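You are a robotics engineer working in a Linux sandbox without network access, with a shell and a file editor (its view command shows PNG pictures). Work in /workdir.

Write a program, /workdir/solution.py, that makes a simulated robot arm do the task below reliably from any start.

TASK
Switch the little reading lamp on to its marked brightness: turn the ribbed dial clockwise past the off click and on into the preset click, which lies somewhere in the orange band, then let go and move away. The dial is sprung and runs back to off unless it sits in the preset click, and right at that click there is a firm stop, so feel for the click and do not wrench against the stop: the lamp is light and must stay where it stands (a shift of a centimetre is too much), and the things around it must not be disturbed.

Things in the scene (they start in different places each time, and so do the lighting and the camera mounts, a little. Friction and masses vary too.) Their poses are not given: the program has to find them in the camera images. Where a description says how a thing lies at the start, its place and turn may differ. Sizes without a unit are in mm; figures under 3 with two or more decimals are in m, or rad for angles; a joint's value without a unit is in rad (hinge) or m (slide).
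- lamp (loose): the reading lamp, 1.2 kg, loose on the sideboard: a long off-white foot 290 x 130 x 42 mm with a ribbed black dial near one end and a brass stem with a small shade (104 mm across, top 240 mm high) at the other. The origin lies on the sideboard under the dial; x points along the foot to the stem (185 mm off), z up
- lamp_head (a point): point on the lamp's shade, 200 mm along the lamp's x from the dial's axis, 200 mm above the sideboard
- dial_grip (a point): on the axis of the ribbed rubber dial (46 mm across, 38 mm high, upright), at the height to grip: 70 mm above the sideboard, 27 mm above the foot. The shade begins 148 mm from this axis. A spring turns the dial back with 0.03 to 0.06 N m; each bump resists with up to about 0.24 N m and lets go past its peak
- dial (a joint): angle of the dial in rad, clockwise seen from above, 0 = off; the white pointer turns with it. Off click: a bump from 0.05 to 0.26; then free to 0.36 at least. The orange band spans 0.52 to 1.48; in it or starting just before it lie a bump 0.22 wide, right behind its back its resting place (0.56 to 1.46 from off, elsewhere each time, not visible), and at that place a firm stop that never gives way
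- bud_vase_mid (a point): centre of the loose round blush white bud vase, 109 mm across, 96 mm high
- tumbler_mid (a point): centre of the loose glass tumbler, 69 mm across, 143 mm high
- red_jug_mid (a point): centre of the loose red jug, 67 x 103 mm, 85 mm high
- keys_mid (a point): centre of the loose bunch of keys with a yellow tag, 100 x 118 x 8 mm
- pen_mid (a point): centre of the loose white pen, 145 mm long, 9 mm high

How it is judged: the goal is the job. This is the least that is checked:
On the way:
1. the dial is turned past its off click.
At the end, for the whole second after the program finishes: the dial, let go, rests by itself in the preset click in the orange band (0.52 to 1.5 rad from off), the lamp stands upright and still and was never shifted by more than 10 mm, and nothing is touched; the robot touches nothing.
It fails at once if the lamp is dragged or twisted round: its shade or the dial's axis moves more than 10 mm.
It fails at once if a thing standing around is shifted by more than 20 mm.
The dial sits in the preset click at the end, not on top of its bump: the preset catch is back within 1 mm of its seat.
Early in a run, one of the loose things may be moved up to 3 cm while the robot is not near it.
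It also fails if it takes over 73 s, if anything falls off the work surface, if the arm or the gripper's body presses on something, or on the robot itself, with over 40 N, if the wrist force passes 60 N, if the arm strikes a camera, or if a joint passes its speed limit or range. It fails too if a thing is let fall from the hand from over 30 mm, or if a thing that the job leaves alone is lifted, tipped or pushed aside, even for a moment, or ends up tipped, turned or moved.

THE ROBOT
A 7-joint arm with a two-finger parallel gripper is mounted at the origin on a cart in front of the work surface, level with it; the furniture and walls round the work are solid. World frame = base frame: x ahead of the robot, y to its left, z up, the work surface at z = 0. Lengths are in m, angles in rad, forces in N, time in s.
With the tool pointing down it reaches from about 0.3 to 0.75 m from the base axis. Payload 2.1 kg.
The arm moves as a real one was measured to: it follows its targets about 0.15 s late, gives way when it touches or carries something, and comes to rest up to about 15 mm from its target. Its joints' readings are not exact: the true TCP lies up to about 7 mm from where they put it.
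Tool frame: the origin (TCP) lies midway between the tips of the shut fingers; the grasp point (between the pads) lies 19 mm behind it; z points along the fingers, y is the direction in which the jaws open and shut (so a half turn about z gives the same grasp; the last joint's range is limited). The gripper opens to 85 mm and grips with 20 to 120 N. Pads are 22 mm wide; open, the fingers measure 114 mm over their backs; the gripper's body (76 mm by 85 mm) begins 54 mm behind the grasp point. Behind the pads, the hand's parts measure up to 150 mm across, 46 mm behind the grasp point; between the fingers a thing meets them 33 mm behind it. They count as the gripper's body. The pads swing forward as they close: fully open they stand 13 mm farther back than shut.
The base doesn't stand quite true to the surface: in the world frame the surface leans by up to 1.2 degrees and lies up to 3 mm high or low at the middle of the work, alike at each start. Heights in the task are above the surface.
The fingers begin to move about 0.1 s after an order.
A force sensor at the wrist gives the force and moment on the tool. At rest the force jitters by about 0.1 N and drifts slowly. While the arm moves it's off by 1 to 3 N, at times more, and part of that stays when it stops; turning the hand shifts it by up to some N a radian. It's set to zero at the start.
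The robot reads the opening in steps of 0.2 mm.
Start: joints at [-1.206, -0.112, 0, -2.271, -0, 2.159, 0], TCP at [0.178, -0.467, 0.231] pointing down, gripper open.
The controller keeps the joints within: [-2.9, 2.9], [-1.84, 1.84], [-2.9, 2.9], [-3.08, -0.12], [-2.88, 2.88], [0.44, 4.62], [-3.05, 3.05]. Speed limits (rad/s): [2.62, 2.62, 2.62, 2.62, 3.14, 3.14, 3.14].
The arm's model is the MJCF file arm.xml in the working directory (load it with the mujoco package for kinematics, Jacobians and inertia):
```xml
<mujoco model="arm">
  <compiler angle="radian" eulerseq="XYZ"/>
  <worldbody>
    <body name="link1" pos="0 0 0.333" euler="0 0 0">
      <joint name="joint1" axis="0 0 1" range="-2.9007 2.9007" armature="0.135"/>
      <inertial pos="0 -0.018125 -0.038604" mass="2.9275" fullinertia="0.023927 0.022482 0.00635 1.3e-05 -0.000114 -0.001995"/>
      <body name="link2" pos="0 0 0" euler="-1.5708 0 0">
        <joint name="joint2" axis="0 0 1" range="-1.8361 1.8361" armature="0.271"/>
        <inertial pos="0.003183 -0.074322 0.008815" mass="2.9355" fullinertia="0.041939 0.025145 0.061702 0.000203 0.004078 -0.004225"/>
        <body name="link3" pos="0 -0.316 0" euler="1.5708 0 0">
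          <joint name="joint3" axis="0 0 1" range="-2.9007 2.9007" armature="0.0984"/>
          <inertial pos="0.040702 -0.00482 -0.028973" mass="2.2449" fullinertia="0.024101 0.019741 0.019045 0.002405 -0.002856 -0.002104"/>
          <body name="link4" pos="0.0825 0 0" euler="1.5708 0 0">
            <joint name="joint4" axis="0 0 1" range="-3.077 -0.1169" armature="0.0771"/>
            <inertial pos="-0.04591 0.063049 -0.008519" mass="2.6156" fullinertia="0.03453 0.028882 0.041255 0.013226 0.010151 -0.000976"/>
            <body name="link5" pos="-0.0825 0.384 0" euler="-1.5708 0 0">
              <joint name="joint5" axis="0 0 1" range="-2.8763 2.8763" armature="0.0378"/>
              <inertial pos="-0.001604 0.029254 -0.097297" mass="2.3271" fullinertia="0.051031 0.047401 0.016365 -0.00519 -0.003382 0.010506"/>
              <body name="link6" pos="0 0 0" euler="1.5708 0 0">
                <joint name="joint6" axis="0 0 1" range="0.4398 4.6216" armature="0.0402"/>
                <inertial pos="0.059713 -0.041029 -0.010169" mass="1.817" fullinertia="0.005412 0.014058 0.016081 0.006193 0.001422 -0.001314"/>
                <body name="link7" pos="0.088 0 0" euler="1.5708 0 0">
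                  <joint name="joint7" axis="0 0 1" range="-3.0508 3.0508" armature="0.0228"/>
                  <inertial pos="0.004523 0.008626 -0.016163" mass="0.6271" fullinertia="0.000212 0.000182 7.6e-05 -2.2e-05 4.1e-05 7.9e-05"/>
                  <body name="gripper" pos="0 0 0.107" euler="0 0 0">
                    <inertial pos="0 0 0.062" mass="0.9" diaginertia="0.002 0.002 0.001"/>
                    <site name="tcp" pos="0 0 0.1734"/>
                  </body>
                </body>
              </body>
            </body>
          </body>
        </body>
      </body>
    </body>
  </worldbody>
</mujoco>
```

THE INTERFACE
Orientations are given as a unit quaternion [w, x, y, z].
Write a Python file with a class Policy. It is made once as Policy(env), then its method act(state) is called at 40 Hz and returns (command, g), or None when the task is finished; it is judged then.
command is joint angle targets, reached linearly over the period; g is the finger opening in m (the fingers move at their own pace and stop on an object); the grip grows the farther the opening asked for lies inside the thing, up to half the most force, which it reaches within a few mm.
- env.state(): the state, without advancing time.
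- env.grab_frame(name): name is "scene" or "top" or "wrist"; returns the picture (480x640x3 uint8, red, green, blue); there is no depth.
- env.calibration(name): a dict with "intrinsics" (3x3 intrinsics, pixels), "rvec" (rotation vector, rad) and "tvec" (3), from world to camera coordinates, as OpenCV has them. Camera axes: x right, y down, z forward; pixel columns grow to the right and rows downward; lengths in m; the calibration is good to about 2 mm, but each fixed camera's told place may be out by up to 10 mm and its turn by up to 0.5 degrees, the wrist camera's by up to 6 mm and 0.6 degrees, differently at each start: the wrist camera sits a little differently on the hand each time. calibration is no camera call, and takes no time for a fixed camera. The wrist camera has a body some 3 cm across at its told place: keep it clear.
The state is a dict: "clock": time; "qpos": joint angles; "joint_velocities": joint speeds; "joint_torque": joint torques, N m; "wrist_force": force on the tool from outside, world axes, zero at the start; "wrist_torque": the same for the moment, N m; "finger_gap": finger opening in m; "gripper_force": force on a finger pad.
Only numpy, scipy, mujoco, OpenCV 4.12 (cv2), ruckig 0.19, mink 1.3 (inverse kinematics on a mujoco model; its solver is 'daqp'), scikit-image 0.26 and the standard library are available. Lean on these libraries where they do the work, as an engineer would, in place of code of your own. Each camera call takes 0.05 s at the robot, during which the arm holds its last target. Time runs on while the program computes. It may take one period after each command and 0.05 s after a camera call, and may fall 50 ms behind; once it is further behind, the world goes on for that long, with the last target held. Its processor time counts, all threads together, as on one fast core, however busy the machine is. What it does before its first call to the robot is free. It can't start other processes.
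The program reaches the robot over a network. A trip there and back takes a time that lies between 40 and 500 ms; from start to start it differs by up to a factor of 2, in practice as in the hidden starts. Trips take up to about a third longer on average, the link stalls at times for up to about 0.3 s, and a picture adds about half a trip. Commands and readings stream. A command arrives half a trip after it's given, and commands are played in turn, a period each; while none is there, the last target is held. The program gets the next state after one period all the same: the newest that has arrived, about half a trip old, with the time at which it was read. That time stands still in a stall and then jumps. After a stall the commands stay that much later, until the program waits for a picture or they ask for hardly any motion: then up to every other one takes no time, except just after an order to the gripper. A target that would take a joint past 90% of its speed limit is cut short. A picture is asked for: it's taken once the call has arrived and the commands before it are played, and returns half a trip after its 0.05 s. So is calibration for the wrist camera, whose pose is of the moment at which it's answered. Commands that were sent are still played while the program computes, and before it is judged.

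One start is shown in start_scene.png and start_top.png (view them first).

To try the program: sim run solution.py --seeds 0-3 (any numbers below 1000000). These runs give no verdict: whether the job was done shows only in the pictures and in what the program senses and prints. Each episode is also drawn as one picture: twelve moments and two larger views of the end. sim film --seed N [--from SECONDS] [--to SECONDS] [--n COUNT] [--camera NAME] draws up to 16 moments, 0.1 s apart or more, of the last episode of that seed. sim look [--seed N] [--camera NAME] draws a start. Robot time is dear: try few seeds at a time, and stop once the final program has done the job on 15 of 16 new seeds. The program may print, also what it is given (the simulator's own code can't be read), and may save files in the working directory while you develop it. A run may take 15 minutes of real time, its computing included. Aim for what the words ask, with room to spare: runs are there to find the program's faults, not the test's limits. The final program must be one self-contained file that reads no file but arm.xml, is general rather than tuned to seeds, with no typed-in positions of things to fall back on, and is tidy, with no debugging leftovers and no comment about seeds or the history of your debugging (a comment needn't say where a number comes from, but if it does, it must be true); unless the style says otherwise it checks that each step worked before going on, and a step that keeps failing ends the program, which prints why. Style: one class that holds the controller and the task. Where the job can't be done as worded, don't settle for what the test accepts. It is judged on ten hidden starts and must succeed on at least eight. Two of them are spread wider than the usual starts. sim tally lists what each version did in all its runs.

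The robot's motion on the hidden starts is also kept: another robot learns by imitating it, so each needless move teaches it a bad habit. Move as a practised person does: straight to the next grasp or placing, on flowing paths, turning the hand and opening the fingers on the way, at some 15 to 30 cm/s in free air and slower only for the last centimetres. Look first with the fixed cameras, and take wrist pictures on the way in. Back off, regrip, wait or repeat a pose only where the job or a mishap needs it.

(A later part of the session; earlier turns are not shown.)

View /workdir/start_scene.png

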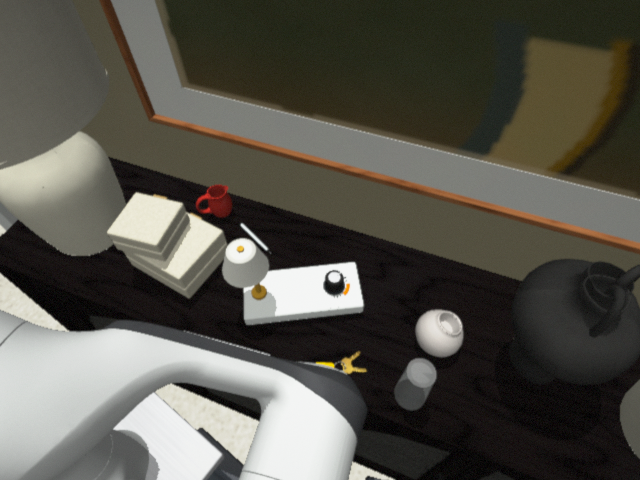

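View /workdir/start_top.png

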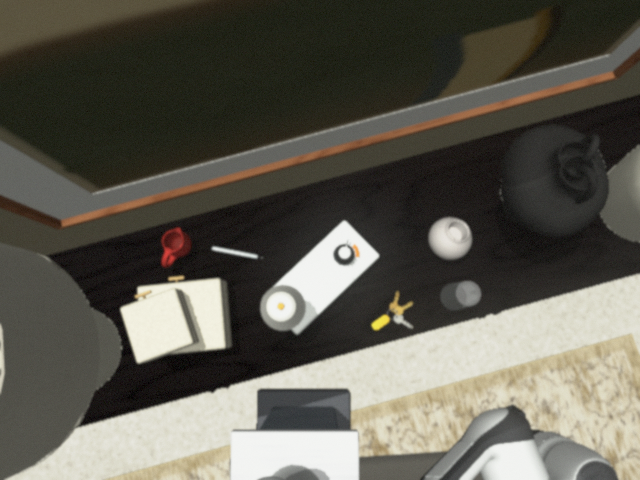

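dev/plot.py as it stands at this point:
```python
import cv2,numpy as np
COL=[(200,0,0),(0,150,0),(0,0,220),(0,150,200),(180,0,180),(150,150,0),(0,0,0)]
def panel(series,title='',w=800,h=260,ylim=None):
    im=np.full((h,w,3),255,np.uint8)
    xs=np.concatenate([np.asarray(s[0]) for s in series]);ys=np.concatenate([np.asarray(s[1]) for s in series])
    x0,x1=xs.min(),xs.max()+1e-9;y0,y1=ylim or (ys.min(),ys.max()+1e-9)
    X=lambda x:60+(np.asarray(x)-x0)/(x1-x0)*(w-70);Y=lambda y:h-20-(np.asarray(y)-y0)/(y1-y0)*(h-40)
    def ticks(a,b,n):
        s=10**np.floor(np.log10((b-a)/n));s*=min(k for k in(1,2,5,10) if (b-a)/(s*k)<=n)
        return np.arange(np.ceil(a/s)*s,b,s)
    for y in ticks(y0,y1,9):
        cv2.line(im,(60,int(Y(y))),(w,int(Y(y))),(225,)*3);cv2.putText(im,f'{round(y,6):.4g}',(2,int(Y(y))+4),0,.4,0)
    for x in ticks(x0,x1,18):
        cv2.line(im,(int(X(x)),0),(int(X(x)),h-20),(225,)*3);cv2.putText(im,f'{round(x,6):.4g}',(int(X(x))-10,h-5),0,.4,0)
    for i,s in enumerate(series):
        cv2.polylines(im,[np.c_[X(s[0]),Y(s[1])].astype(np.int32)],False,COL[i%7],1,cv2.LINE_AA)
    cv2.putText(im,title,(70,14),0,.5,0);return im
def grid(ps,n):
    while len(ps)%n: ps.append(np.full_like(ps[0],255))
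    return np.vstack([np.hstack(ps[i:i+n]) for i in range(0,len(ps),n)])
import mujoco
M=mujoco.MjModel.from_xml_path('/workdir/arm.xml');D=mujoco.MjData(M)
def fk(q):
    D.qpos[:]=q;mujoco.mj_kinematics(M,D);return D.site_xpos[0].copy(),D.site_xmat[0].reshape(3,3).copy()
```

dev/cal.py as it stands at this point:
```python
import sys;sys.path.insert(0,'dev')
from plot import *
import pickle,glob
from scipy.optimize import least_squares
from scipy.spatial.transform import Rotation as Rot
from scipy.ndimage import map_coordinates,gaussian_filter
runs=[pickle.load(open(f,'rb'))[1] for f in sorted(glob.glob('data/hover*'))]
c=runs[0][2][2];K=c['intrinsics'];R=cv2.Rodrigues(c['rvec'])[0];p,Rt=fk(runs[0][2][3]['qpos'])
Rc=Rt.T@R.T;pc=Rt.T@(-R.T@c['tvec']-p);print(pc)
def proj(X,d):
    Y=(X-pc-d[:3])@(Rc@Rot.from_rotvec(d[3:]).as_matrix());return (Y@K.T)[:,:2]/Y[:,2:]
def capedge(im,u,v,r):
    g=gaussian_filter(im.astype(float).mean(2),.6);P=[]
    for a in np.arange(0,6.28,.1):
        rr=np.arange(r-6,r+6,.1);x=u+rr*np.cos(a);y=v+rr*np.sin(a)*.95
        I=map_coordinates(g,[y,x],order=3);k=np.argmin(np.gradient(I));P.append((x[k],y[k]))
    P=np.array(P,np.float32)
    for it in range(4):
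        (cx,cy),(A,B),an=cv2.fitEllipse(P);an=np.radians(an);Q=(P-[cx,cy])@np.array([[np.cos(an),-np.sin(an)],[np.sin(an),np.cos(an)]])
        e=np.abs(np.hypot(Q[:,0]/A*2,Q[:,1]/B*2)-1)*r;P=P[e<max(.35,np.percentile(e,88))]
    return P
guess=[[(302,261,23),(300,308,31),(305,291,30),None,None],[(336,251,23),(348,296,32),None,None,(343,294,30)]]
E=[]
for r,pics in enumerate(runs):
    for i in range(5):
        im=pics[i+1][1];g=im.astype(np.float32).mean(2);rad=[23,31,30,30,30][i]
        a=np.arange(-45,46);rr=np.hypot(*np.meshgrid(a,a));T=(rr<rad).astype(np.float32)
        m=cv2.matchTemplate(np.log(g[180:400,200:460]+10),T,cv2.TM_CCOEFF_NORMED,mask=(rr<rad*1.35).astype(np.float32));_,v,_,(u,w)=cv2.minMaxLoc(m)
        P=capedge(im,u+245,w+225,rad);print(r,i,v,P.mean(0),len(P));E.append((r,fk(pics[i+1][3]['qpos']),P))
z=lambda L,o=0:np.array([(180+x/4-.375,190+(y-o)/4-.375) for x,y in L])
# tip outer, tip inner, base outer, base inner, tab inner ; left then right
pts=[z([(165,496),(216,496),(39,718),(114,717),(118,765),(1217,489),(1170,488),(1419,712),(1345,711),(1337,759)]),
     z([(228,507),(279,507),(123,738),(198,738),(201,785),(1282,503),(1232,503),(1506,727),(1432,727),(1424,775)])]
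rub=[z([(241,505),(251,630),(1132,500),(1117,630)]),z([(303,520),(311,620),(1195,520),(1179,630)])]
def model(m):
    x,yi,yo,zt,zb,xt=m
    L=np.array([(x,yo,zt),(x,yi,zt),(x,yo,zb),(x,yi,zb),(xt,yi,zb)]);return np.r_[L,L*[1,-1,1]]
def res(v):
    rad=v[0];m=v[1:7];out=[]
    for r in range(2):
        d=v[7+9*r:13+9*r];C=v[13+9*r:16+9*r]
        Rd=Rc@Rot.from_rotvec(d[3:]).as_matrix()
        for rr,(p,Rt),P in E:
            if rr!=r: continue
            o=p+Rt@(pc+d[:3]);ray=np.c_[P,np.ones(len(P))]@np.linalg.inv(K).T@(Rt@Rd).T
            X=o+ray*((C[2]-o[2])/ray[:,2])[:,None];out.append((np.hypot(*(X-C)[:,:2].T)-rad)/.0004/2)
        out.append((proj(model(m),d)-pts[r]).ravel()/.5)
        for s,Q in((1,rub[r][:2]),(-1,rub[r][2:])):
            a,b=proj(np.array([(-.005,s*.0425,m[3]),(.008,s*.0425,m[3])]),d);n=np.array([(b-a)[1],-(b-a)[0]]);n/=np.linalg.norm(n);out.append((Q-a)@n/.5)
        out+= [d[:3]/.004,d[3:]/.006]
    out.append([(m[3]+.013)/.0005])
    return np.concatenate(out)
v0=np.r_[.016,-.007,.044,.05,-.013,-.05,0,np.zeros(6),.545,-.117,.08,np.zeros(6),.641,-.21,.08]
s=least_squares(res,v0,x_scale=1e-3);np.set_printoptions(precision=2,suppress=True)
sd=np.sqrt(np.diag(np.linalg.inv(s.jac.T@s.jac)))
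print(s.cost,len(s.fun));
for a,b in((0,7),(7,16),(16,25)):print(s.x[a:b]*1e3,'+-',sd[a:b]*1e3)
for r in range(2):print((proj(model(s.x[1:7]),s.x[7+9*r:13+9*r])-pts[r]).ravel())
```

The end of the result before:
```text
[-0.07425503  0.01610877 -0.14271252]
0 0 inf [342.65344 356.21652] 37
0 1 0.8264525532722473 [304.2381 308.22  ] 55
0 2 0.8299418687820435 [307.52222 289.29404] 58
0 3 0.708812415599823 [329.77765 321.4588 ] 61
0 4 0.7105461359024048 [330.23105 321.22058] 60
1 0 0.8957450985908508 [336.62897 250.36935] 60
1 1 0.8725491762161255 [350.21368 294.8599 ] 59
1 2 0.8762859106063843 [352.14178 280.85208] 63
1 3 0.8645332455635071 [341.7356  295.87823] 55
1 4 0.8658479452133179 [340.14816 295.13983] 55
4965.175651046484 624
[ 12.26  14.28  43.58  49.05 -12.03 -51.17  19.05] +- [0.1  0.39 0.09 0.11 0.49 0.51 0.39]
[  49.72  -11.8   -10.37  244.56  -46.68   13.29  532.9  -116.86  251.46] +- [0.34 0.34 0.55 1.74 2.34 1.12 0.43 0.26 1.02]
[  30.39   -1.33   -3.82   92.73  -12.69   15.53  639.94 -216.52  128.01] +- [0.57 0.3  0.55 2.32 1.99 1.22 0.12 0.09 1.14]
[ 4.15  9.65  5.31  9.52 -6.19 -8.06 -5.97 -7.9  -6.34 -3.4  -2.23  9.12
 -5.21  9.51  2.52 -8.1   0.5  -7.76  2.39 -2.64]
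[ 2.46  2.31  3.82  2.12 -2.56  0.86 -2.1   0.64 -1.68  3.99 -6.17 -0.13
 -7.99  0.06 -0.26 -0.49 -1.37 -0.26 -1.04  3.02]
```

```bash
cd /workdir; sed -i 's/;_,v,_,(u,w)=cv2.minMaxLoc(m)/;m[~np.isfinite(m)]=0;m[m>1]=0;_,v,_,(u,w)=cv2.minMaxLoc(m)/' dev/cal.py; python dev/cal.py
```

```text
[-0.07425503  0.01610877 -0.14271252]
0 0 0.8330732583999634 [304.4037 261.6394] 55
0 1 0.8264525532722473 [304.2381 308.22  ] 55
0 2 0.8299418687820435 [307.52222 289.29404] 58
0 3 0.708812415599823 [329.77765 321.4588 ] 61
0 4 0.7105461359024048 [330.23105 321.22058] 60
1 0 0.8957450985908508 [336.62897 250.36935] 60
1 1 0.8725491762161255 [350.21368 294.8599 ] 59
1 2 0.8762859106063843 [352.14178 280.85208] 63
1 3 0.8645332455635071 [341.7356  295.87823] 55
1 4 0.8658479452133179 [340.14816 295.13983] 55
73.23503591993395 642
[ 14.5   -7.65  45.19  50.37 -13.07 -47.16  -3.55] +- [0.08 0.43 0.1  0.11 0.49 0.51 0.45]
[  -0.78   -2.11    2.62    0.67   17.14    0.23  552.65 -135.14   88.16] +- [0.64 0.3  0.55 2.28 1.88 1.26 0.13 0.13 0.94]
[  -1.75    5.15    3.83   -0.87   25.5    -0.92  637.14 -213.36   89.03] +- [0.65 0.31 0.55 2.36 1.91 1.27 0.12 0.11 0.91]
[-1.55 -0.52 -0.51 -0.56  0.85  0.2   0.08  0.34  0.26  0.28  0.05  0.31
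 -1.66  0.61 -0.41 -0.41  0.66 -0.05  0.49 -0.26]
[-1.85 -0.03 -0.7  -0.09  0.69  0.07  0.09 -0.08  0.25  0.15 -0.24 -0.14
 -1.15 -0.09 -0.55 -0.    0.61  0.14  0.14 -0.11]
```

```bash
cd /workdir; python - <<'E'
s=open('dev/cal.py').read()
s=s.replace("E.append((r,fk(pics[i+1][3]['qpos']),P))","E.append((r,pics[i+1][3]['qpos'],P))")
s=s.replace("for rr,(p,Rt),P in E:\n            if rr!=r: continue","for rr,q,P in E:\n            if rr!=r: continue\n            p,Rt=fk(q+v[25+7*r:32+7*r])")
s=s.replace("out.append([(m[3]","out.append(v[25:]/.005);out.append([(m[3]").replace(".641,-.21,.08]",".641,-.21,.08,np.zeros(14)]").replace("(16,25))","(16,25),(25,32),(32,39))")
open('dev/cal2.py','w').write(s)
E
python dev/cal2.py | tail -12
```

```text
1 3 0.8645332455635071 [341.7356  295.87823] 55
1 4 0.8658479452133179 [340.14816 295.13983] 55
47.63939991012043 656
[ 14.69  -8.81  45.14  50.34 -13.07 -47.31  -4.73] +- [0.1  0.52 0.1  0.11 0.49 0.51 0.53]
[  -1.87   -3.34    2.31    2.1     9.02    2.62  550.72 -134.14   84.02] +- [0.7  0.36 0.57 2.91 2.24 1.31 2.71 4.12 3.28]
[  -2.97    3.94    3.45   -0.07   17.4     1.53  635.86 -209.73   84.04] +- [0.73 0.39 0.57 2.94 2.5  1.36 2.74 4.6  3.77]
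[ 0.    1.93 -1.75 -1.15 13.73 -2.31 -1.3 ] +- [5.   4.75 4.92 4.66 2.66 3.6  4.95]
[ 0.    2.64  0.95 -1.97 12.21 -1.67 -1.09] +- [5.   4.79 4.9  4.7  2.85 3.49 4.96]
[-1.14 -0.45 -0.16 -0.51  0.52  0.16 -0.33  0.31 -0.1   0.18  0.23  0.17
 -1.57  0.48 -0.57 -0.3   0.33  0.05  0.24 -0.16]
[-1.41  0.   -0.32 -0.06  0.41  0.03 -0.27 -0.11 -0.05  0.03 -0.02 -0.32
 -1.03 -0.25 -0.65  0.11  0.34  0.25 -0.05 -0.01]
```

```bash
cd /workdir; cat > dev/m5.py <<'E'
import sys;sys.path.insert(0,'dev')
from plot import *
import pickle,glob
np.set_printoptions(precision=3,suppress=True,linewidth=150)
ps=[]
for f in sorted(glob.glob('data/hover*')):
    log,pics=pickle.load(open(f,'rb'))
    t=np.array([l[0]['clock'] for l in log]);q=np.array([l[0]['qpos'] for l in log]);c=np.array([l[1] for l in log]);v=np.array([l[0]['joint_velocities'] for l in log]);tq=np.array([l[0]['joint_torque'] for l in log])
    print(np.diff(t)[:60]); print([p[3]['clock'] for p in pics], t[np.r_[False,np.diff(t)>.15]], t[np.r_[np.diff(t)>.15,False]])
    for j in (0,1,3,5,6):
        best=[]
        for d in range(0,14):
            e=(c[:len(c)-d]-q[d:])[:,j];vv=v[d:,j];k=np.abs(vv)>.03
            A=np.c_[vv,np.sign(vv)][k];x=np.linalg.lstsq(A,e[k],rcond=None)[0];best.append((np.std(A@x-e[k]),d,*x))
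        print(j,np.array(min(best)))
    g=[]
    for x in q:
        D.qpos[:]=x;mujoco.mj_forward(M,D);g.append(D.qfrc_bias.copy())
    r=tq-np.array(g)
    k=t>10.5
    ps+=[panel([(t,r[:,i]) for i in range(7)],'tau-g'),panel([(t[k],c[k,6]-q[k,6]),(t[k],v[k,6]),(t[k],np.gradient(c[k,6])*40),(t[k],r[k,6])],'j7'),panel([(t,[l[0]['finger_gap'] for l in log]),(t,[l[2] for l in log])])]
cv2.imwrite('dev/a.png',np.hstack([np.vstack(ps[:3]),np.vstack(ps[3:])]))
E
python dev/m5.py
```

View /workdir/dev/a.png

```text
[0.233 0.025 0.025 0.008 0.05  0.017 0.033 0.008 0.042 0.025 0.017 0.033 0.025 0.025 0.017 0.025 0.017 0.025 0.042 0.017 0.025 0.025 0.033 0.025
 0.025 0.008 0.017 0.05  0.025 0.025 0.017 0.033 0.025 0.025 0.025 0.025 0.025 0.017 0.025 0.033 0.025 0.025 0.025 0.017 0.033 0.017 0.025 0.025
 0.033 0.025 0.    0.    0.075 0.017 0.025 0.025 0.025 0.033 0.017 0.033]
[0.1667, 4.75, 6.9, 10.8583, 15.8083, 16.65] [ 0.233  4.892  7.05  11.017 15.958] [ 0.     4.508  6.675 10.625 15.533]
0 [0.005 8.    0.109 0.013]
1 [ 0.011 13.     0.041 -0.001]
3 [ 0.005 10.     0.209 -0.001]
5 [0.008 6.    0.126 0.031]
6 [ 0.006 13.     0.028  0.02 ]
[0.2   0.025 0.025 0.017 0.    0.    0.075 0.042 0.017 0.025 0.025 0.017 0.025 0.033 0.017 0.033 0.017 0.025 0.033 0.025 0.033 0.008 0.    0.058
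 0.025 0.025 0.025 0.017 0.033 0.017 0.033 0.025 0.025 0.025 0.008 0.042 0.017 0.033 0.008 0.025 0.042 0.017 0.025 0.033 0.025 0.017 0.033 0.025
 0.033 0.017 0.025 0.025 0.025 0.025 0.017 0.033 0.025 0.025 0.033 0.017]
[0.175, 4.725, 6.8917, 10.8667, 15.8583, 16.7667] [ 0.2    4.875  7.05  11.025 16.008] [ 0.     4.475  6.65  10.625 15.608]
0 [ 0.003 11.     0.062  0.013]
1 [ 0.012 13.     0.09  -0.006]
3 [0.005 9.    0.214 0.005]
5 [0.007 7.    0.138 0.037]
6 [ 0.006 13.     0.051  0.017]
```

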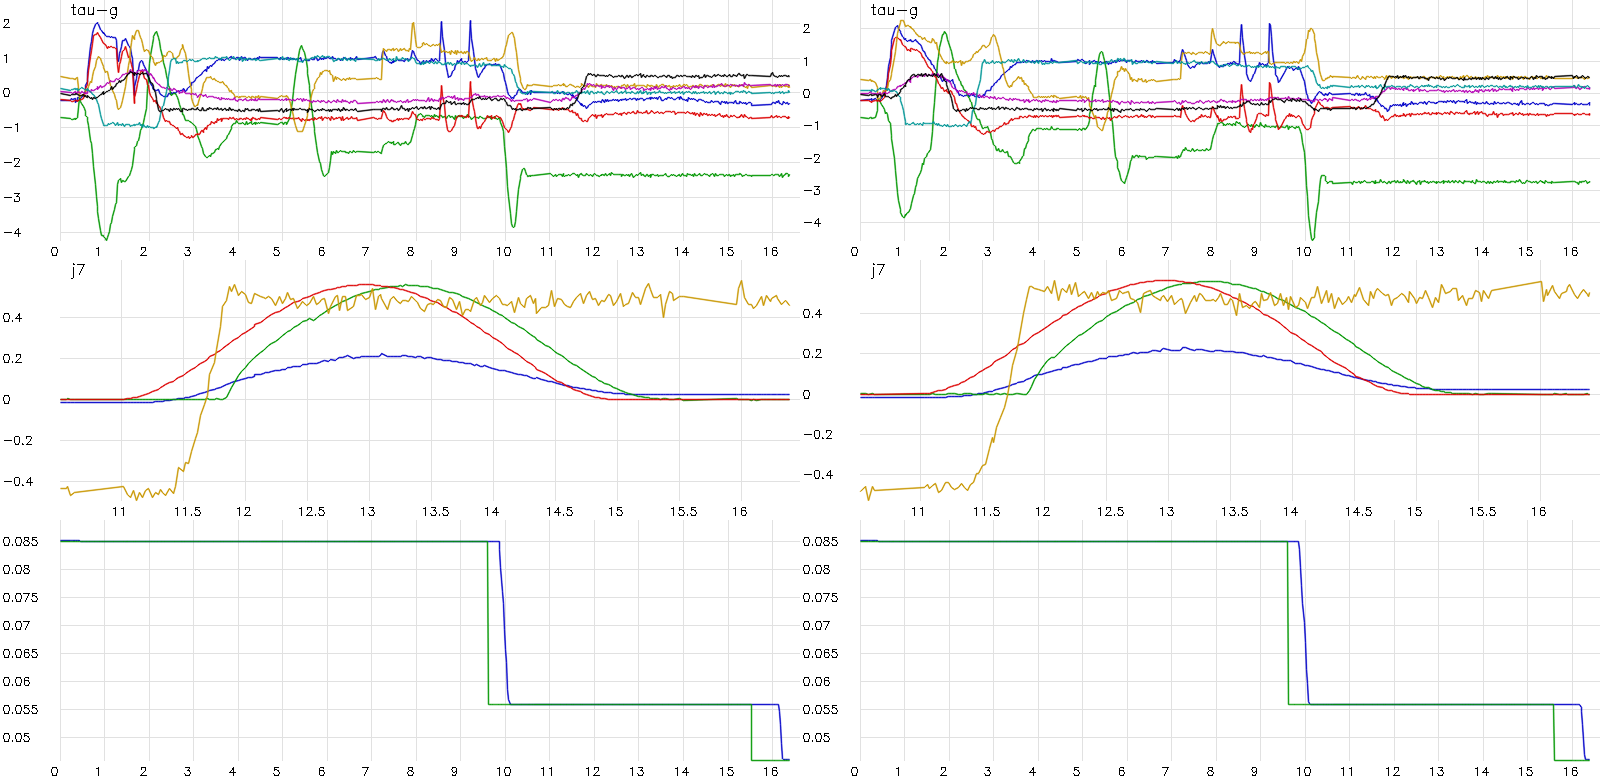

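```bash
cd /workdir; cat > solution.py <<'E'
"""Switch the reading lamp on: turn its dial by feel into the preset click."""
from collections import deque

import cv2
import mink
import mujoco
import numpy as np
import ruckig
from scipy.interpolate import BPoly
from scipy.optimize import minimize
from scipy.spatial.transform import Rotation

DT = 0.025
LAG_STEPS = 14                 # periods from a command to its effect in the readings
UP = np.array([0.0, 0.0, 1.0])

# The lamp, in its own frame.
FOOT_X, FOOT_Y, FOOT_TOP = (-0.065, 0.225), 0.065, 0.043
DIAL_WIDTH = 0.046
CAP_RADIUS, CAP_TOP = 0.0147, 0.082          # the pale disc on top of the dial
SHADE_X, SHADE_RADIUS, SHADE_TOP = 0.2, 0.052, 0.24
CLUTTER_TOP = 0.143
BAND = (0.52, 1.48)

# The hand. Each open finger shows the wrist camera a pale strip that ends in a tab.
OPEN, READY = 0.085, 0.062
HAND_RADIUS = 0.075
STRIP_X, TAB_X = -0.0085, -0.0044
STRIP_Y = (0.0451, 0.0503)
STRIP_Z = (-0.0131, -0.0473)

# Heights of the TCP above the dial's cap.
HOVER, GRIP, AWAY = 0.045, -0.026, 0.125


class Policy:
    def __init__(self, env):
        self.env = env
        model = mujoco.MjModel.from_xml_path("arm.xml")
        self.sensed = mink.Configuration(model)
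        self.planned = mink.Configuration(model)
        self.tool_task = mink.FrameTask("tcp", "site", 1.0, 0.5)
        self.elbow_task = mink.PostureTask(model, [0, 0, 0.02, 0, 0, 0, 0])

        self.state = env.state()
        self.planned.update(self.state["qpos"])
        self.elbow_task.set_target_from_configuration(self.planned)
        self.position, axes = self.tool_pose()
        self.yaw = np.arctan2(axes[1, 0], axes[0, 0])
        self.gap = OPEN
        self.trim = np.zeros(6)
        self.asked = deque([self.position] * LAG_STEPS, maxlen=LAG_STEPS)
        self.steps = self.task()

    def act(self, state):
        self.state = state
        try:
            next(self.steps)
        except StopIteration:
            return None
        except RuntimeError as reason:
            print("Stopped:", reason)
            return None
        self.asked.append(self.position)
        return self.joint_targets(), self.gap

    # ---------------------------------------------------------------- task

    def task(self):
        cap, heading = self.find_lamp()
        self.read_wrist_mount()
        yield from self.glide(self.route(cap, heading), 0.28, np.arctan2(cap[1], cap[0]))
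        yield from self.wait(0.1)
        view = self.wrist_view(calibrate=True)
        cap = self.find_cap(view, cap, 0.06)
        off = self.pointer_direction(view, cap)
        cap = yield from self.grip(cap)
        yield from self.turn()
        yield from self.release()
        view = self.wrist_view()
        seen = self.find_cap(view, cap, 0.02)
        print("dial", (off - self.pointer_direction(view, seen)) % (2 * np.pi), "shift", seen - cap)

    def route(self, cap, heading):
        """Control points of the flattest arc to above the dial that clears shade and clutter."""
        start, end = self.position, cap + HOVER * UP
        shade = cap[:2] + SHADE_X * np.array([np.cos(heading), np.sin(heading)])
        for rise in np.arange(0.08, 0.5, 0.01):
            corner = end + rise * UP
            points = [start, (start + corner) / 2, corner, corner, end]
            path = self.curve(points)
            near_shade = np.hypot(*(path[:, :2] - shade).T) < SHADE_RADIUS + HAND_RADIUS + 0.04
            off_dial = np.hypot(*(path[:, :2] - cap[:2]).T) > 0.04
            if (path[near_shade, 2] > SHADE_TOP + 0.03).all() and (path[off_dial, 2] > CLUTTER_TOP + 0.03).all():
                return points
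        raise RuntimeError("no clear way to the dial")

    def grip(self, cap):
        goal = cap + GRIP * UP
        above = np.r_[goal[:2], self.position[2] - 0.02]
        self.position = self.rebase()
        yield from self.glide([self.position, above, above, goal], 0.08, gap=READY, servo=True)
        yield from self.wait(0.15, servo=True)
        cap = self.find_cap(self.wrist_view(), cap, 0.012)
        self.position = cap + GRIP * UP
        for _ in range(80):
            self.gap = max(self.gap - 0.03 * DT, DIAL_WIDTH + 0.006)
            self.servo()
            yield
            if self.gap <= DIAL_WIDTH + 0.006 and np.hypot(*(self.tool_pose()[0] - self.position)[:2]) < 0.0007:
                break
        while self.gap > DIAL_WIDTH - 0.003:
            self.gap -= 0.02 * DT
            yield
        yield from self.wait(0.5)
        return cap

    def turn(self):
        zero = self.state["wrist_torque"][2]
        start, yaw = self.state["qpos"][6], self.yaw
        while True:
            angle = self.state["qpos"][6] - start
            if self.state["wrist_torque"][2] - zero > 0.36 or angle > 1.55:
                break
            self.yaw -= 0.12 * DT
            yield
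        self.yaw = yaw - angle
        print("turned", angle)
        yield from self.wait(0.8)

    def release(self):
        self.gap = OPEN
        yield from self.wait(0.6)
        self.wrist_view()
        yield from self.glide([self.position, self.position + (AWAY - GRIP) * UP], 0.2)
        yield from self.wait(0.2)

    # -------------------------------------------------------------- motion

    def tool_pose(self):
        """TCP position and tool axes by the joint readings."""
        self.sensed.update(self.state["qpos"])
        pose = self.sensed.get_transform_frame_to_world("tcp", "site")
        return pose.translation().copy(), pose.rotation().as_matrix()

    def joint_targets(self):
        axes = Rotation.from_rotvec(self.trim[3:]) * Rotation.from_euler("xz", [np.pi, self.yaw])
        self.tool_task.set_target(mink.SE3.from_rotation_and_translation(
            mink.SO3.from_matrix(axes.as_matrix()), self.position + self.trim[:3]))
        for _ in range(2):
            step = mink.solve_ik(self.planned, [self.tool_task, self.elbow_task], 1.0, "daqp", 1e-6)
            self.planned.integrate_inplace(step, 1.0)
        return self.planned.q.copy()

    def rebase(self):
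        position = self.tool_pose()[0]
        self.trim[:3] += self.position - position
        self.asked.extend([position] * LAG_STEPS)
        return position

    def servo(self):
        """Integrate away the offset and tilt that joint friction leaves."""
        position, axes = self.tool_pose()
        error = np.r_[self.asked[0] - position, np.cross(axes[:, 2], -UP)]
        limit = np.array([0.02, 0.02, 0.01, 0.06, 0.06, 0.06])
        gain = np.array([1.6, 1.6, 0.5, 1.6, 1.6, 0.0])
        self.trim = np.clip(self.trim + gain * DT * error, -limit, limit)

    @staticmethod
    def curve(points):
        return BPoly(np.array(points)[:, None, :], [0, 1])(np.linspace(0, 1, 200))

    def glide(self, points, speed, yaw=None, gap=None, servo=False):
        """Follow a Bezier curve from rest to rest, changing yaw and opening on the way."""
        path = self.curve(points)
        along = np.r_[0, np.cumsum(np.linalg.norm(np.diff(path, axis=0), axis=1))]
        plan, timing = ruckig.InputParameter(1), ruckig.Trajectory(1)
        plan.current_position, plan.target_position = [0.0], [along[-1]]
        plan.max_velocity, plan.max_acceleration, plan.max_jerk = [speed], [0.5], [3.0]
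        ruckig.Ruckig(1).calculate(plan, timing)
        yaws = self.yaw, self.yaw if yaw is None else yaw
        gaps = self.gap, self.gap if gap is None else gap
        for t in np.arange(DT, timing.duration + DT, DT):
            s = timing.at_time(min(t, timing.duration))[0][0]
            self.position = np.array([np.interp(s, along, axis) for axis in path.T])
            self.yaw = np.interp(s / along[-1], [0, 0.9], yaws)
            self.gap = np.interp(s / along[-1], [0.5, 1], gaps)
            if servo:
                self.servo()
            yield

    def wait(self, seconds, servo=False):
        for _ in range(round(seconds / DT)):
            if servo:
                self.servo()
            yield

    # -------------------------------------------------------------- vision

    def camera(self, name):
        """Intrinsics, axes and place of a camera in the world."""
        told = self.env.calibration(name)
        axes = Rotation.from_rotvec(told["rvec"]).as_matrix().T
        return np.asarray(told["intrinsics"]), axes, -axes @ told["tvec"]

    def picture(self, name):
        frame = self.env.grab_frame(name)
        self.state = self.env.state()
        return cv2.GaussianBlur(cv2.cvtColor(frame, cv2.COLOR_RGB2GRAY).astype(np.float32), (0, 0), 0.8)

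    @staticmethod
    def brightness(view, points):
        """Grey levels at which a view shows 3-D points, given as an array (rows, columns, 3)."""
        grey, intrinsics, axes, place = view
        pixels = (points - place) @ (axes @ intrinsics.T)
        u, v = (pixels[..., :2] / pixels[..., 2:]).astype(np.float32).transpose(2, 0, 1)
        return cv2.remap(grey, u, v, cv2.INTER_LINEAR, borderMode=cv2.BORDER_REPLICATE)

    def contrast(self, view, light, dark):
        """For each row of paired points, how much brighter the light ones are than the dark."""
        step = self.brightness(view, light) - self.brightness(view, dark)
        return (step / np.sqrt(np.abs(step) + 5)).mean(axis=1)

    def fit_shift(self, view, light, dark, guesses):
        """The shift that best lays a pattern on the view, refined from the best guess, and its score."""
        def score(shifts):
            return self.contrast(view, light + shifts[:, None], dark + shifts[:, None])
        best = guesses[np.argmax(score(guesses))]
        fit = minimize(lambda shift: -score(shift[None])[0], best, method="Nelder-Mead", options={
            "initial_simplex": best + 0.001 * np.eye(4, 3), "xatol": 3e-5, "fatol": 1e-2, "maxfev": 200})
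        return fit.x, -fit.fun

    @staticmethod
    def ring(radius, count, z=0.0):
        angles = np.arange(count) * 2 * np.pi / count
        return np.c_[radius * np.cos(angles), radius * np.sin(angles), np.full(count, z)]

    @staticmethod
    def grid(xs, ys, zs):
        return np.stack(np.meshgrid(xs, ys, zs, indexing="ij"), axis=-1).reshape(-1, 3)

    def find_lamp(self):
        """The dial's cap and the lamp's heading from above: a dark ring on a pale oblong."""
        view = (self.picture("top"), *self.camera("top"))
        cell, half = 0.003, 16
        xs, ys = np.arange(0.2, 0.9, cell), np.arange(-0.6, 0.6, cell)
        plan = self.grid(xs, ys, [(FOOT_TOP + CAP_TOP) / 2]).reshape(len(xs), len(ys), 3)
        radius = cell * np.hypot(*np.mgrid[-half:half + 1, -half:half + 1])
        pattern = np.float32((radius < CAP_RADIUS) | (radius > DIAL_WIDTH / 2 + 0.002))
        match = cv2.matchTemplate(self.brightness(view, plan), pattern, cv2.TM_CCOEFF_NORMED)

        headings = np.radians(np.arange(0, 360, 2))
        turns = Rotation.from_rotvec(headings[:, None] * UP).as_matrix()
        light, dark = (np.r_[self.grid(np.linspace(-0.05, 0.12, 12), [-FOOT_Y - out, FOOT_Y + out], [0]),
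                             self.grid([FOOT_X[0] - out], np.linspace(-0.05, 0.05, 8), [0])] @ turns.transpose(0, 2, 1)
                       for out in (-0.008, 0.008))
        found = []
        for _ in range(5):
            _, likeness, _, (j, i) = cv2.minMaxLoc(match)
            cv2.circle(match, (j, i), half, -1, -1)
            foot = np.r_[plan[i + half, j + half, :2], FOOT_TOP]
            scores = self.contrast(view, foot + light, foot + dark)
            found.append((likeness * scores.max(), np.r_[foot[:2], CAP_TOP], headings[scores.argmax()]))
        score, cap, heading = max(found, key=lambda entry: entry[0])
        self.note("lamp", sorted(round(float(f[0]), 1) for f in found), cap, heading)
        if score < 4:
            raise RuntimeError("the top camera does not show the lamp")
        return cap, heading

    def read_wrist_mount(self):
        """The wrist camera's told pose in the tool frame, asked for while the arm is at rest."""
        self.intrinsics, axes, place = self.camera("wrist")
        position, tool = self.tool_pose()
        self.mount_axes, self.mount_place = tool.T @ axes, tool.T @ (place - position)

    def wrist_view(self, calibrate=False):
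        grey = self.picture("wrist")
        if calibrate:
            self.mount_place = self.mount_place - self.finger_shift(grey)
        position, tool = self.tool_pose()
        return grey, self.intrinsics, tool @ self.mount_axes, position + tool @ self.mount_place

    def finger_shift(self, grey):
        """How far the open fingers appear from where the camera's assumed mount puts them."""
        (inner, outer), (tip, root) = STRIP_Y, STRIP_Z

        def outline(out):
            half = np.r_[self.grid([STRIP_X], [inner - out], np.linspace(tip - 0.002, root + 0.001, 16)),
                         self.grid([STRIP_X], [outer + out], np.linspace(root + 0.006, root + 0.001, 4)),
                         self.grid(np.linspace(STRIP_X + 0.0005, TAB_X - 0.001, 4), [inner - out], [root]),
                         self.grid([TAB_X + out], np.linspace(inner + 0.0005, inner + 0.0015, 4), [root])]
            return np.r_[half, half * [1, -1, 1]]

        view = grey, self.intrinsics, self.mount_axes, self.mount_place
        span = np.linspace(-0.0075, 0.0075, 13)
        shift, _ = self.fit_shift(view, outline(-0.001), outline(0.001), self.grid(span, span, span[::2]))
        shift, score = self.fit_shift(view, outline(-0.0004), outline(0.0004), shift[None])
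        self.note("fingers", shift * 1e3, score)
        return shift

    def find_cap(self, view, guess, reach):
        """Centre of the dial's cap, a pale disc in a dark ring, within reach of a guess."""
        span = np.arange(-reach, reach, 0.002)
        guesses = guess + self.grid(span, span, [0])
        disc, rim, foot = self.ring(0.011, 16), self.ring(0.0185, 16), self.ring(0.045, 16, FOOT_TOP - CAP_TOP)
        scores = (self.contrast(view, guesses[:, None] + disc, guesses[:, None] + rim)
                  + 0.5 * self.contrast(view, guesses[:, None] + foot, guesses[:, None] + rim))
        cap = guesses[scores.argmax()]
        sight = (cap - view[3]) / np.linalg.norm(cap - view[3])
        guesses = cap + np.linspace(-0.02, 0.02, 11)[:, None] * sight
        for width in (0.002, 0.0006):
            cap, score = self.fit_shift(
                view, self.ring(CAP_RADIUS - width, 48), self.ring(CAP_RADIUS + width, 48), guesses)
            guesses = cap[None]
        self.note("cap", cap * 1e3, score, scores.max())
        return cap

    def pointer_direction(self, view, cap):
        """Bearing in the world of the white pointer that crosses the dark ring."""
        count = 360
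        rings = np.array([cap + self.ring(radius, count) for radius in (0.017, 0.018, 0.019)])
        level = self.brightness(view, rings).min(axis=0)
        ridge = level - np.maximum(np.roll(level, 12), np.roll(level, -12))
        ridge = sum(np.roll(ridge, k) for k in range(-3, 4))
        return ridge.argmax() * 2 * np.pi / count

    def note(self, *a):
        print(round(self.state["clock"], 2), *a)
E
cat > dev/hook.py <<'E'


import pickle as _pk, time as _tm
np.set_printoptions(precision=3, suppress=True, linewidth=160)
_Base = Policy
class _Env:
    def __init__(s, env): s.e = env; s.pics = []; s.cal = {}
    def state(s): return s.e.state()
    def calibration(s, n):
        c = s.e.calibration(n); s.cal.setdefault(n, c); return c
    def grab_frame(s, n):
        im = s.e.grab_frame(n); s.pics.append((n, im, s.e.state())); return im
class Policy(_Base):
    def __init__(s, env):
        s._log = []; super().__init__(_Env(env))
    def act(s, st):
        r = super().act(st)
        if r is None:
            n = f'data/run_{int(_tm.time()*1000)}.pkl'; print(n)
            _pk.dump((s._log, s.env.pics, s.env.cal), open(n, 'wb'))
        else: s._log.append((s.state, r[0], r[1], s.position.copy(), s.yaw, s.trim.copy()))
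        return r
E
cat > dev/offline.py <<'E'
import sys;sys.path.insert(0,'.')
import pickle,glob,time,numpy as np,cv2
from solution import *
np.set_printoptions(precision=3, suppress=True, linewidth=160)
class Env:
    def __init__(s,st):s.st=st;s.im={};s.c={}
    def state(s):return s.st
    def grab_frame(s,n):return s.im[n]
    def calibration(s,n):return s.c[n]
if __name__=='__main__':
  for f in sorted(glob.glob('data/probe*')):
    d=pickle.load(open(f,'rb'));e=Env(d['s0']);e.im=d;e.c={n:d[n+'_c'] for n in('top','wrist')}
    p=Policy(e);t=time.process_time();cap,h=p.find_lamp();print(p.route(cap,h)[2],time.process_time()-t);p.read_wrist_mount();p.wrist_view(True)
  for s in range(4,13):
    e.im={'top':cv2.imread(f'pics/look_{s}.png')[...,::-1].copy()};cap,h=p.find_lamp();print(p.route(cap,h)[2])
  for f in sorted(glob.glob('data/hover*')):
    log,pics=pickle.load(open(f,'rb'));e=Env(pics[0][3]);e.im['top']=pics[0][1];e.c['top']=pics[0][2]
    p=Policy(e);cap,h=p.find_lamp()
    for i,(n,im,c,st) in enumerate(pics[1:]):
        e.st=p.state=st;e.im[n]=im;e.c[n]=c
        if i==0:p.read_wrist_mount()
        t=time.process_time();v=p.wrist_view(i<2);cap=p.find_cap(v,cap,.06);print('  ptr',p.pointer_direction(v,cap),time.process_time()-t)
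E
python dev/offline.py
```

```text
0.0 lamp [0.1, 0.4, 0.5, 0.7, 11.7] [ 0.542 -0.117  0.082] 0.9424777960769379
[ 0.542 -0.117  0.207] 0.014790244999999924
0.0 fingers [ 1.488  4.51  -2.999] 5.919832706451416
0.0 lamp [0.2, 0.5, 0.8, 5.0, 13.1] [ 0.512 -0.096  0.082] 1.0471975511965976
[ 0.512 -0.096  0.207] 0.01021102000000007
0.0 fingers [-1.254  0.138 -4.321] 5.711913108825684
0.0 lamp [0.5, 0.8, 2.1, 2.4, 11.9] [ 0.5   -0.015  0.082] 6.14355896702004
[ 0.5   -0.015  0.207] 0.01410582600000021
0.0 fingers [ 3.914 -0.241 -1.338] 5.6178717613220215
0.0 lamp [0.3, 0.5, 0.6, 3.0, 11.2] [ 0.641 -0.207  0.082] 1.6406094968746698
[ 0.641 -0.207  0.207] 0.011880183000000155
0.0 fingers [ 2.327 -1.716 -3.562] 5.9195237159729
0.0 lamp [0.3, 0.3, 0.4, 0.7, 11.3] [ 0.647 -0.132  0.082] 2.6179938779914944
[ 0.647 -0.132  0.207]
0.0 lamp [0.1, 0.5, 0.6, 0.8, 11.6] [0.647 0.06  0.082] 4.258603374866164
[0.647 0.06  0.327]
0.0 lamp [0.0, 0.3, 0.6, 0.6, 10.2] [ 0.62  -0.156  0.082] 2.234021442552742
[ 0.62  -0.156  0.207]
0.0 lamp [0.5, 0.6, 0.6, 4.8, 12.5] [0.551 0.    0.082] 5.550147021341968
[0.551 0.    0.207]
0.0 lamp [0.2, 0.3, 0.5, 0.9, 12.5] [0.482 0.003 0.082] 0.5934119456780721
[0.482 0.003 0.207]
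0.0 lamp [0.2, 0.6, 0.7, 0.9, 11.9] [ 0.467 -0.075  0.082] 5.515240436302081
[ 0.467 -0.075  0.207]
0.0 lamp [0.1, 0.5, 0.5, 0.9, 10.0] [0.644 0.027 0.082] 3.944444109507185
[0.644 0.027 0.327]
0.0 lamp [-0.1, 0.5, 0.5, 0.7, 10.3] [ 0.554 -0.18   0.082] 1.3264502315156905
[ 0.554 -0.18   0.207]
0.0 lamp [0.1, 0.2, 0.6, 0.8, 11.3] [0.617 0.036 0.082] 3.8746309394274117
[0.617 0.036 0.327]
0.17 lamp [0.1, 0.4, 0.5, 0.7, 11.7] [ 0.542 -0.117  0.082] 0.9424777960769379
4.75 fingers [ 1.731  4.422 -2.347] 5.364049434661865
4.75 cap [ 553.528 -137.453   85.32 ] 6.119436740875244 14.796086
  ptr 4.642575810304916 0.029500756000000017
6.9 fingers [-0.008  0.009 -0.02 ] 5.291977882385254
6.9 cap [ 553.326 -135.444   85.528] 6.792102813720703 14.311567
  ptr 4.6600291028248595 0.029886225000000044
10.86 cap [ 553.5   -135.433   85.428] 6.525877475738525 14.289373
  ptr 4.6600291028248595 0.020547891999999957
15.81 cap [ 552.162 -135.806   86.753] 8.003706932067871 15.382328
  ptr 4.6600291028248595 0.017717881000000046
16.65 cap [ 551.897 -135.532   87.372] 8.012250900268555 14.436828
  ptr 4.6600291028248595 0.017830648999999976
0.17 lamp [0.3, 0.5, 0.6, 3.0, 11.2] [ 0.641 -0.207  0.082] 1.6406094968746698
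4.72 fingers [ 2.635 -1.811 -2.957] 5.501892566680908
4.72 cap [ 637.304 -216.256   87.228] 6.47810697555542 14.849024
  ptr 5.305800926062761 0.030520915000000093
6.89 fingers [-0.01   0.036 -0.057] 5.494204044342041
6.89 cap [ 637.678 -213.845   86.465] 7.124736309051514 14.761444
  ptr 5.323254218582705 0.029664182999999955
10.87 cap [ 637.727 -213.976   86.657] 7.060048580169678 14.812475
  ptr 5.323254218582705 0.01872547300000016
15.86 cap [ 636.395 -214.178   86.688] 7.771669387817383 15.563053
  ptr 5.305800926062761 0.016481997999999942
16.77 cap [ 636.212 -213.928   87.381] 7.703493595123291 15.606276
  ptr 5.305800926062761 0.016148976999999842
```

```bash
cd /workdir; cat > dev/run.sh <<'E'
cd /workdir; mkdir -p data/old; mv data/run_* data/old/ 2>/dev/null; cat solution.py dev/hook.py > dev/logged.py; sim run dev/logged.py --seeds $1
E
cat > dev/show.py <<'E'
import sys;sys.path.insert(0,'dev')
from plot import *
import pickle,glob
cols=[];ims=[]
fs=sys.argv[1:] or sorted(glob.glob('data/run_*'))
for f in fs:
    log,pics,cal=pickle.load(open(f,'rb'));print(f)
    G=lambda k:np.array([l[0][k] for l in log])
    t=G('clock');q=G('qpos');c=np.array([l[1] for l in log]);ref=np.array([l[3] for l in log]);g=np.array([l[2] for l in log])
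    P=np.array([fk(x)[0] for x in q]);Z=np.array([fk(x)[1][:,2] for x in q]);F=G('wrist_force');T=G('wrist_torque');gf=G('gripper_force')
    k=t>pics[1][2]['clock']-.6;i0=np.argmax(gf>1);on=gf>1;w=1600//len(fs);h=215
    pn=lambda s,ti,**a:panel(s,ti,w,h,**a)
    cols.append(np.vstack([pn([(t[k],1e3*(P-ref[i0])[k,i]) for i in range(3)]+[(t[k],1e3*Z[k,i]/5) for i in range(2)],'P-goal mm, tilt/5mrad',ylim=(-6,6)),
      pn([(t[k],F[k,i]-F[i0-12,i]) for i in range(3)],'F'),pn([(t[k],T[k,i]-T[i0-12,i]) for i in range(3)],'T'),
      pn([(t[k],G('finger_gap')[k]*1e3),(t[k],g[k]*1e3),(t[k],gf[k])],'gap'),
      pn([(t[k],q[k,6]-q[i0,6]),(t[k],c[k,6]-q[i0,6])],'q7'),
      pn([(q[on,6]-q[i0,6],T[on,2]-T[i0-12,2])],'Mz vs angle')]))
    ims+=[p[1][...,::-1] for p in pics[1:]]
cv2.imwrite('dev/a.png',np.hstack(cols));cv2.imwrite('dev/b.png',cv2.resize(grid(ims,4),None,fx=.7,fy=.7,interpolation=cv2.INTER_AREA))
E
bash dev/run.sh 1-2; python dev/show.py
```

View /workdir/dev/a.png

View /workdir/dev/b.png

```text
seed 1: ran (13.96 s)
  peaks (forces smoothed over 0.04 s; joint_speed as a share of its limit): {'wrist_N': 7.03, 'joint_speed': 0.23}
  printed:
    0.17 lamp [0.1, 0.4, 0.5, 0.7, 11.7] [ 0.542 -0.117  0.082] 0.9424777960769379
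    3.32 fingers [ 1.724  4.419 -2.385] 5.047657489776611
    3.32 cap [ 553.644 -136.67    86.704] 6.209436893463135 13.820825
    4.96 cap [ 554.69  -135.042   86.017] 7.152820587158203 12.492067
    turned 0.07639266369033029
    12.6 cap [ 553.724 -138.804   84.091] 4.657144069671631 12.405671
    dial 0.0 shift [-0.001 -0.004 -0.002]
    data/run_1799216209225.pkl
seed 2: ran (23.13 s)
  peaks (forces smoothed over 0.04 s; joint_speed as a share of its limit): {'wrist_N': 9.5, 'joint_speed': 0.25}
  printed:
    0.17 lamp [0.5, 0.8, 2.1, 2.4, 11.9] [ 0.5   -0.015  0.082] 6.14355896702004
    3.61 fingers [ 4.214 -0.309 -0.731] 4.949391841888428
    3.61 cap [496.077 -22.394  86.431] 6.869246006011963 15.392167
    5.15 cap [496.496 -21.054  84.638] 7.436315059661865 13.717513
    turned 1.1174207198693709
    21.76 cap [496.658 -22.529  88.245] 8.077649116516113 19.07521
    dial 1.1344640137963142 shift [ 0.    -0.001  0.004]
    data/run_1799216232111.pkl
seed 1 drawn, picture: /workdir/pics/film_8_1.png
seed 2 drawn, picture: /workdir/pics/film_8_2.png
2 run
data/run_1799216209225.pkl
data/run_1799216232111.pkl
```

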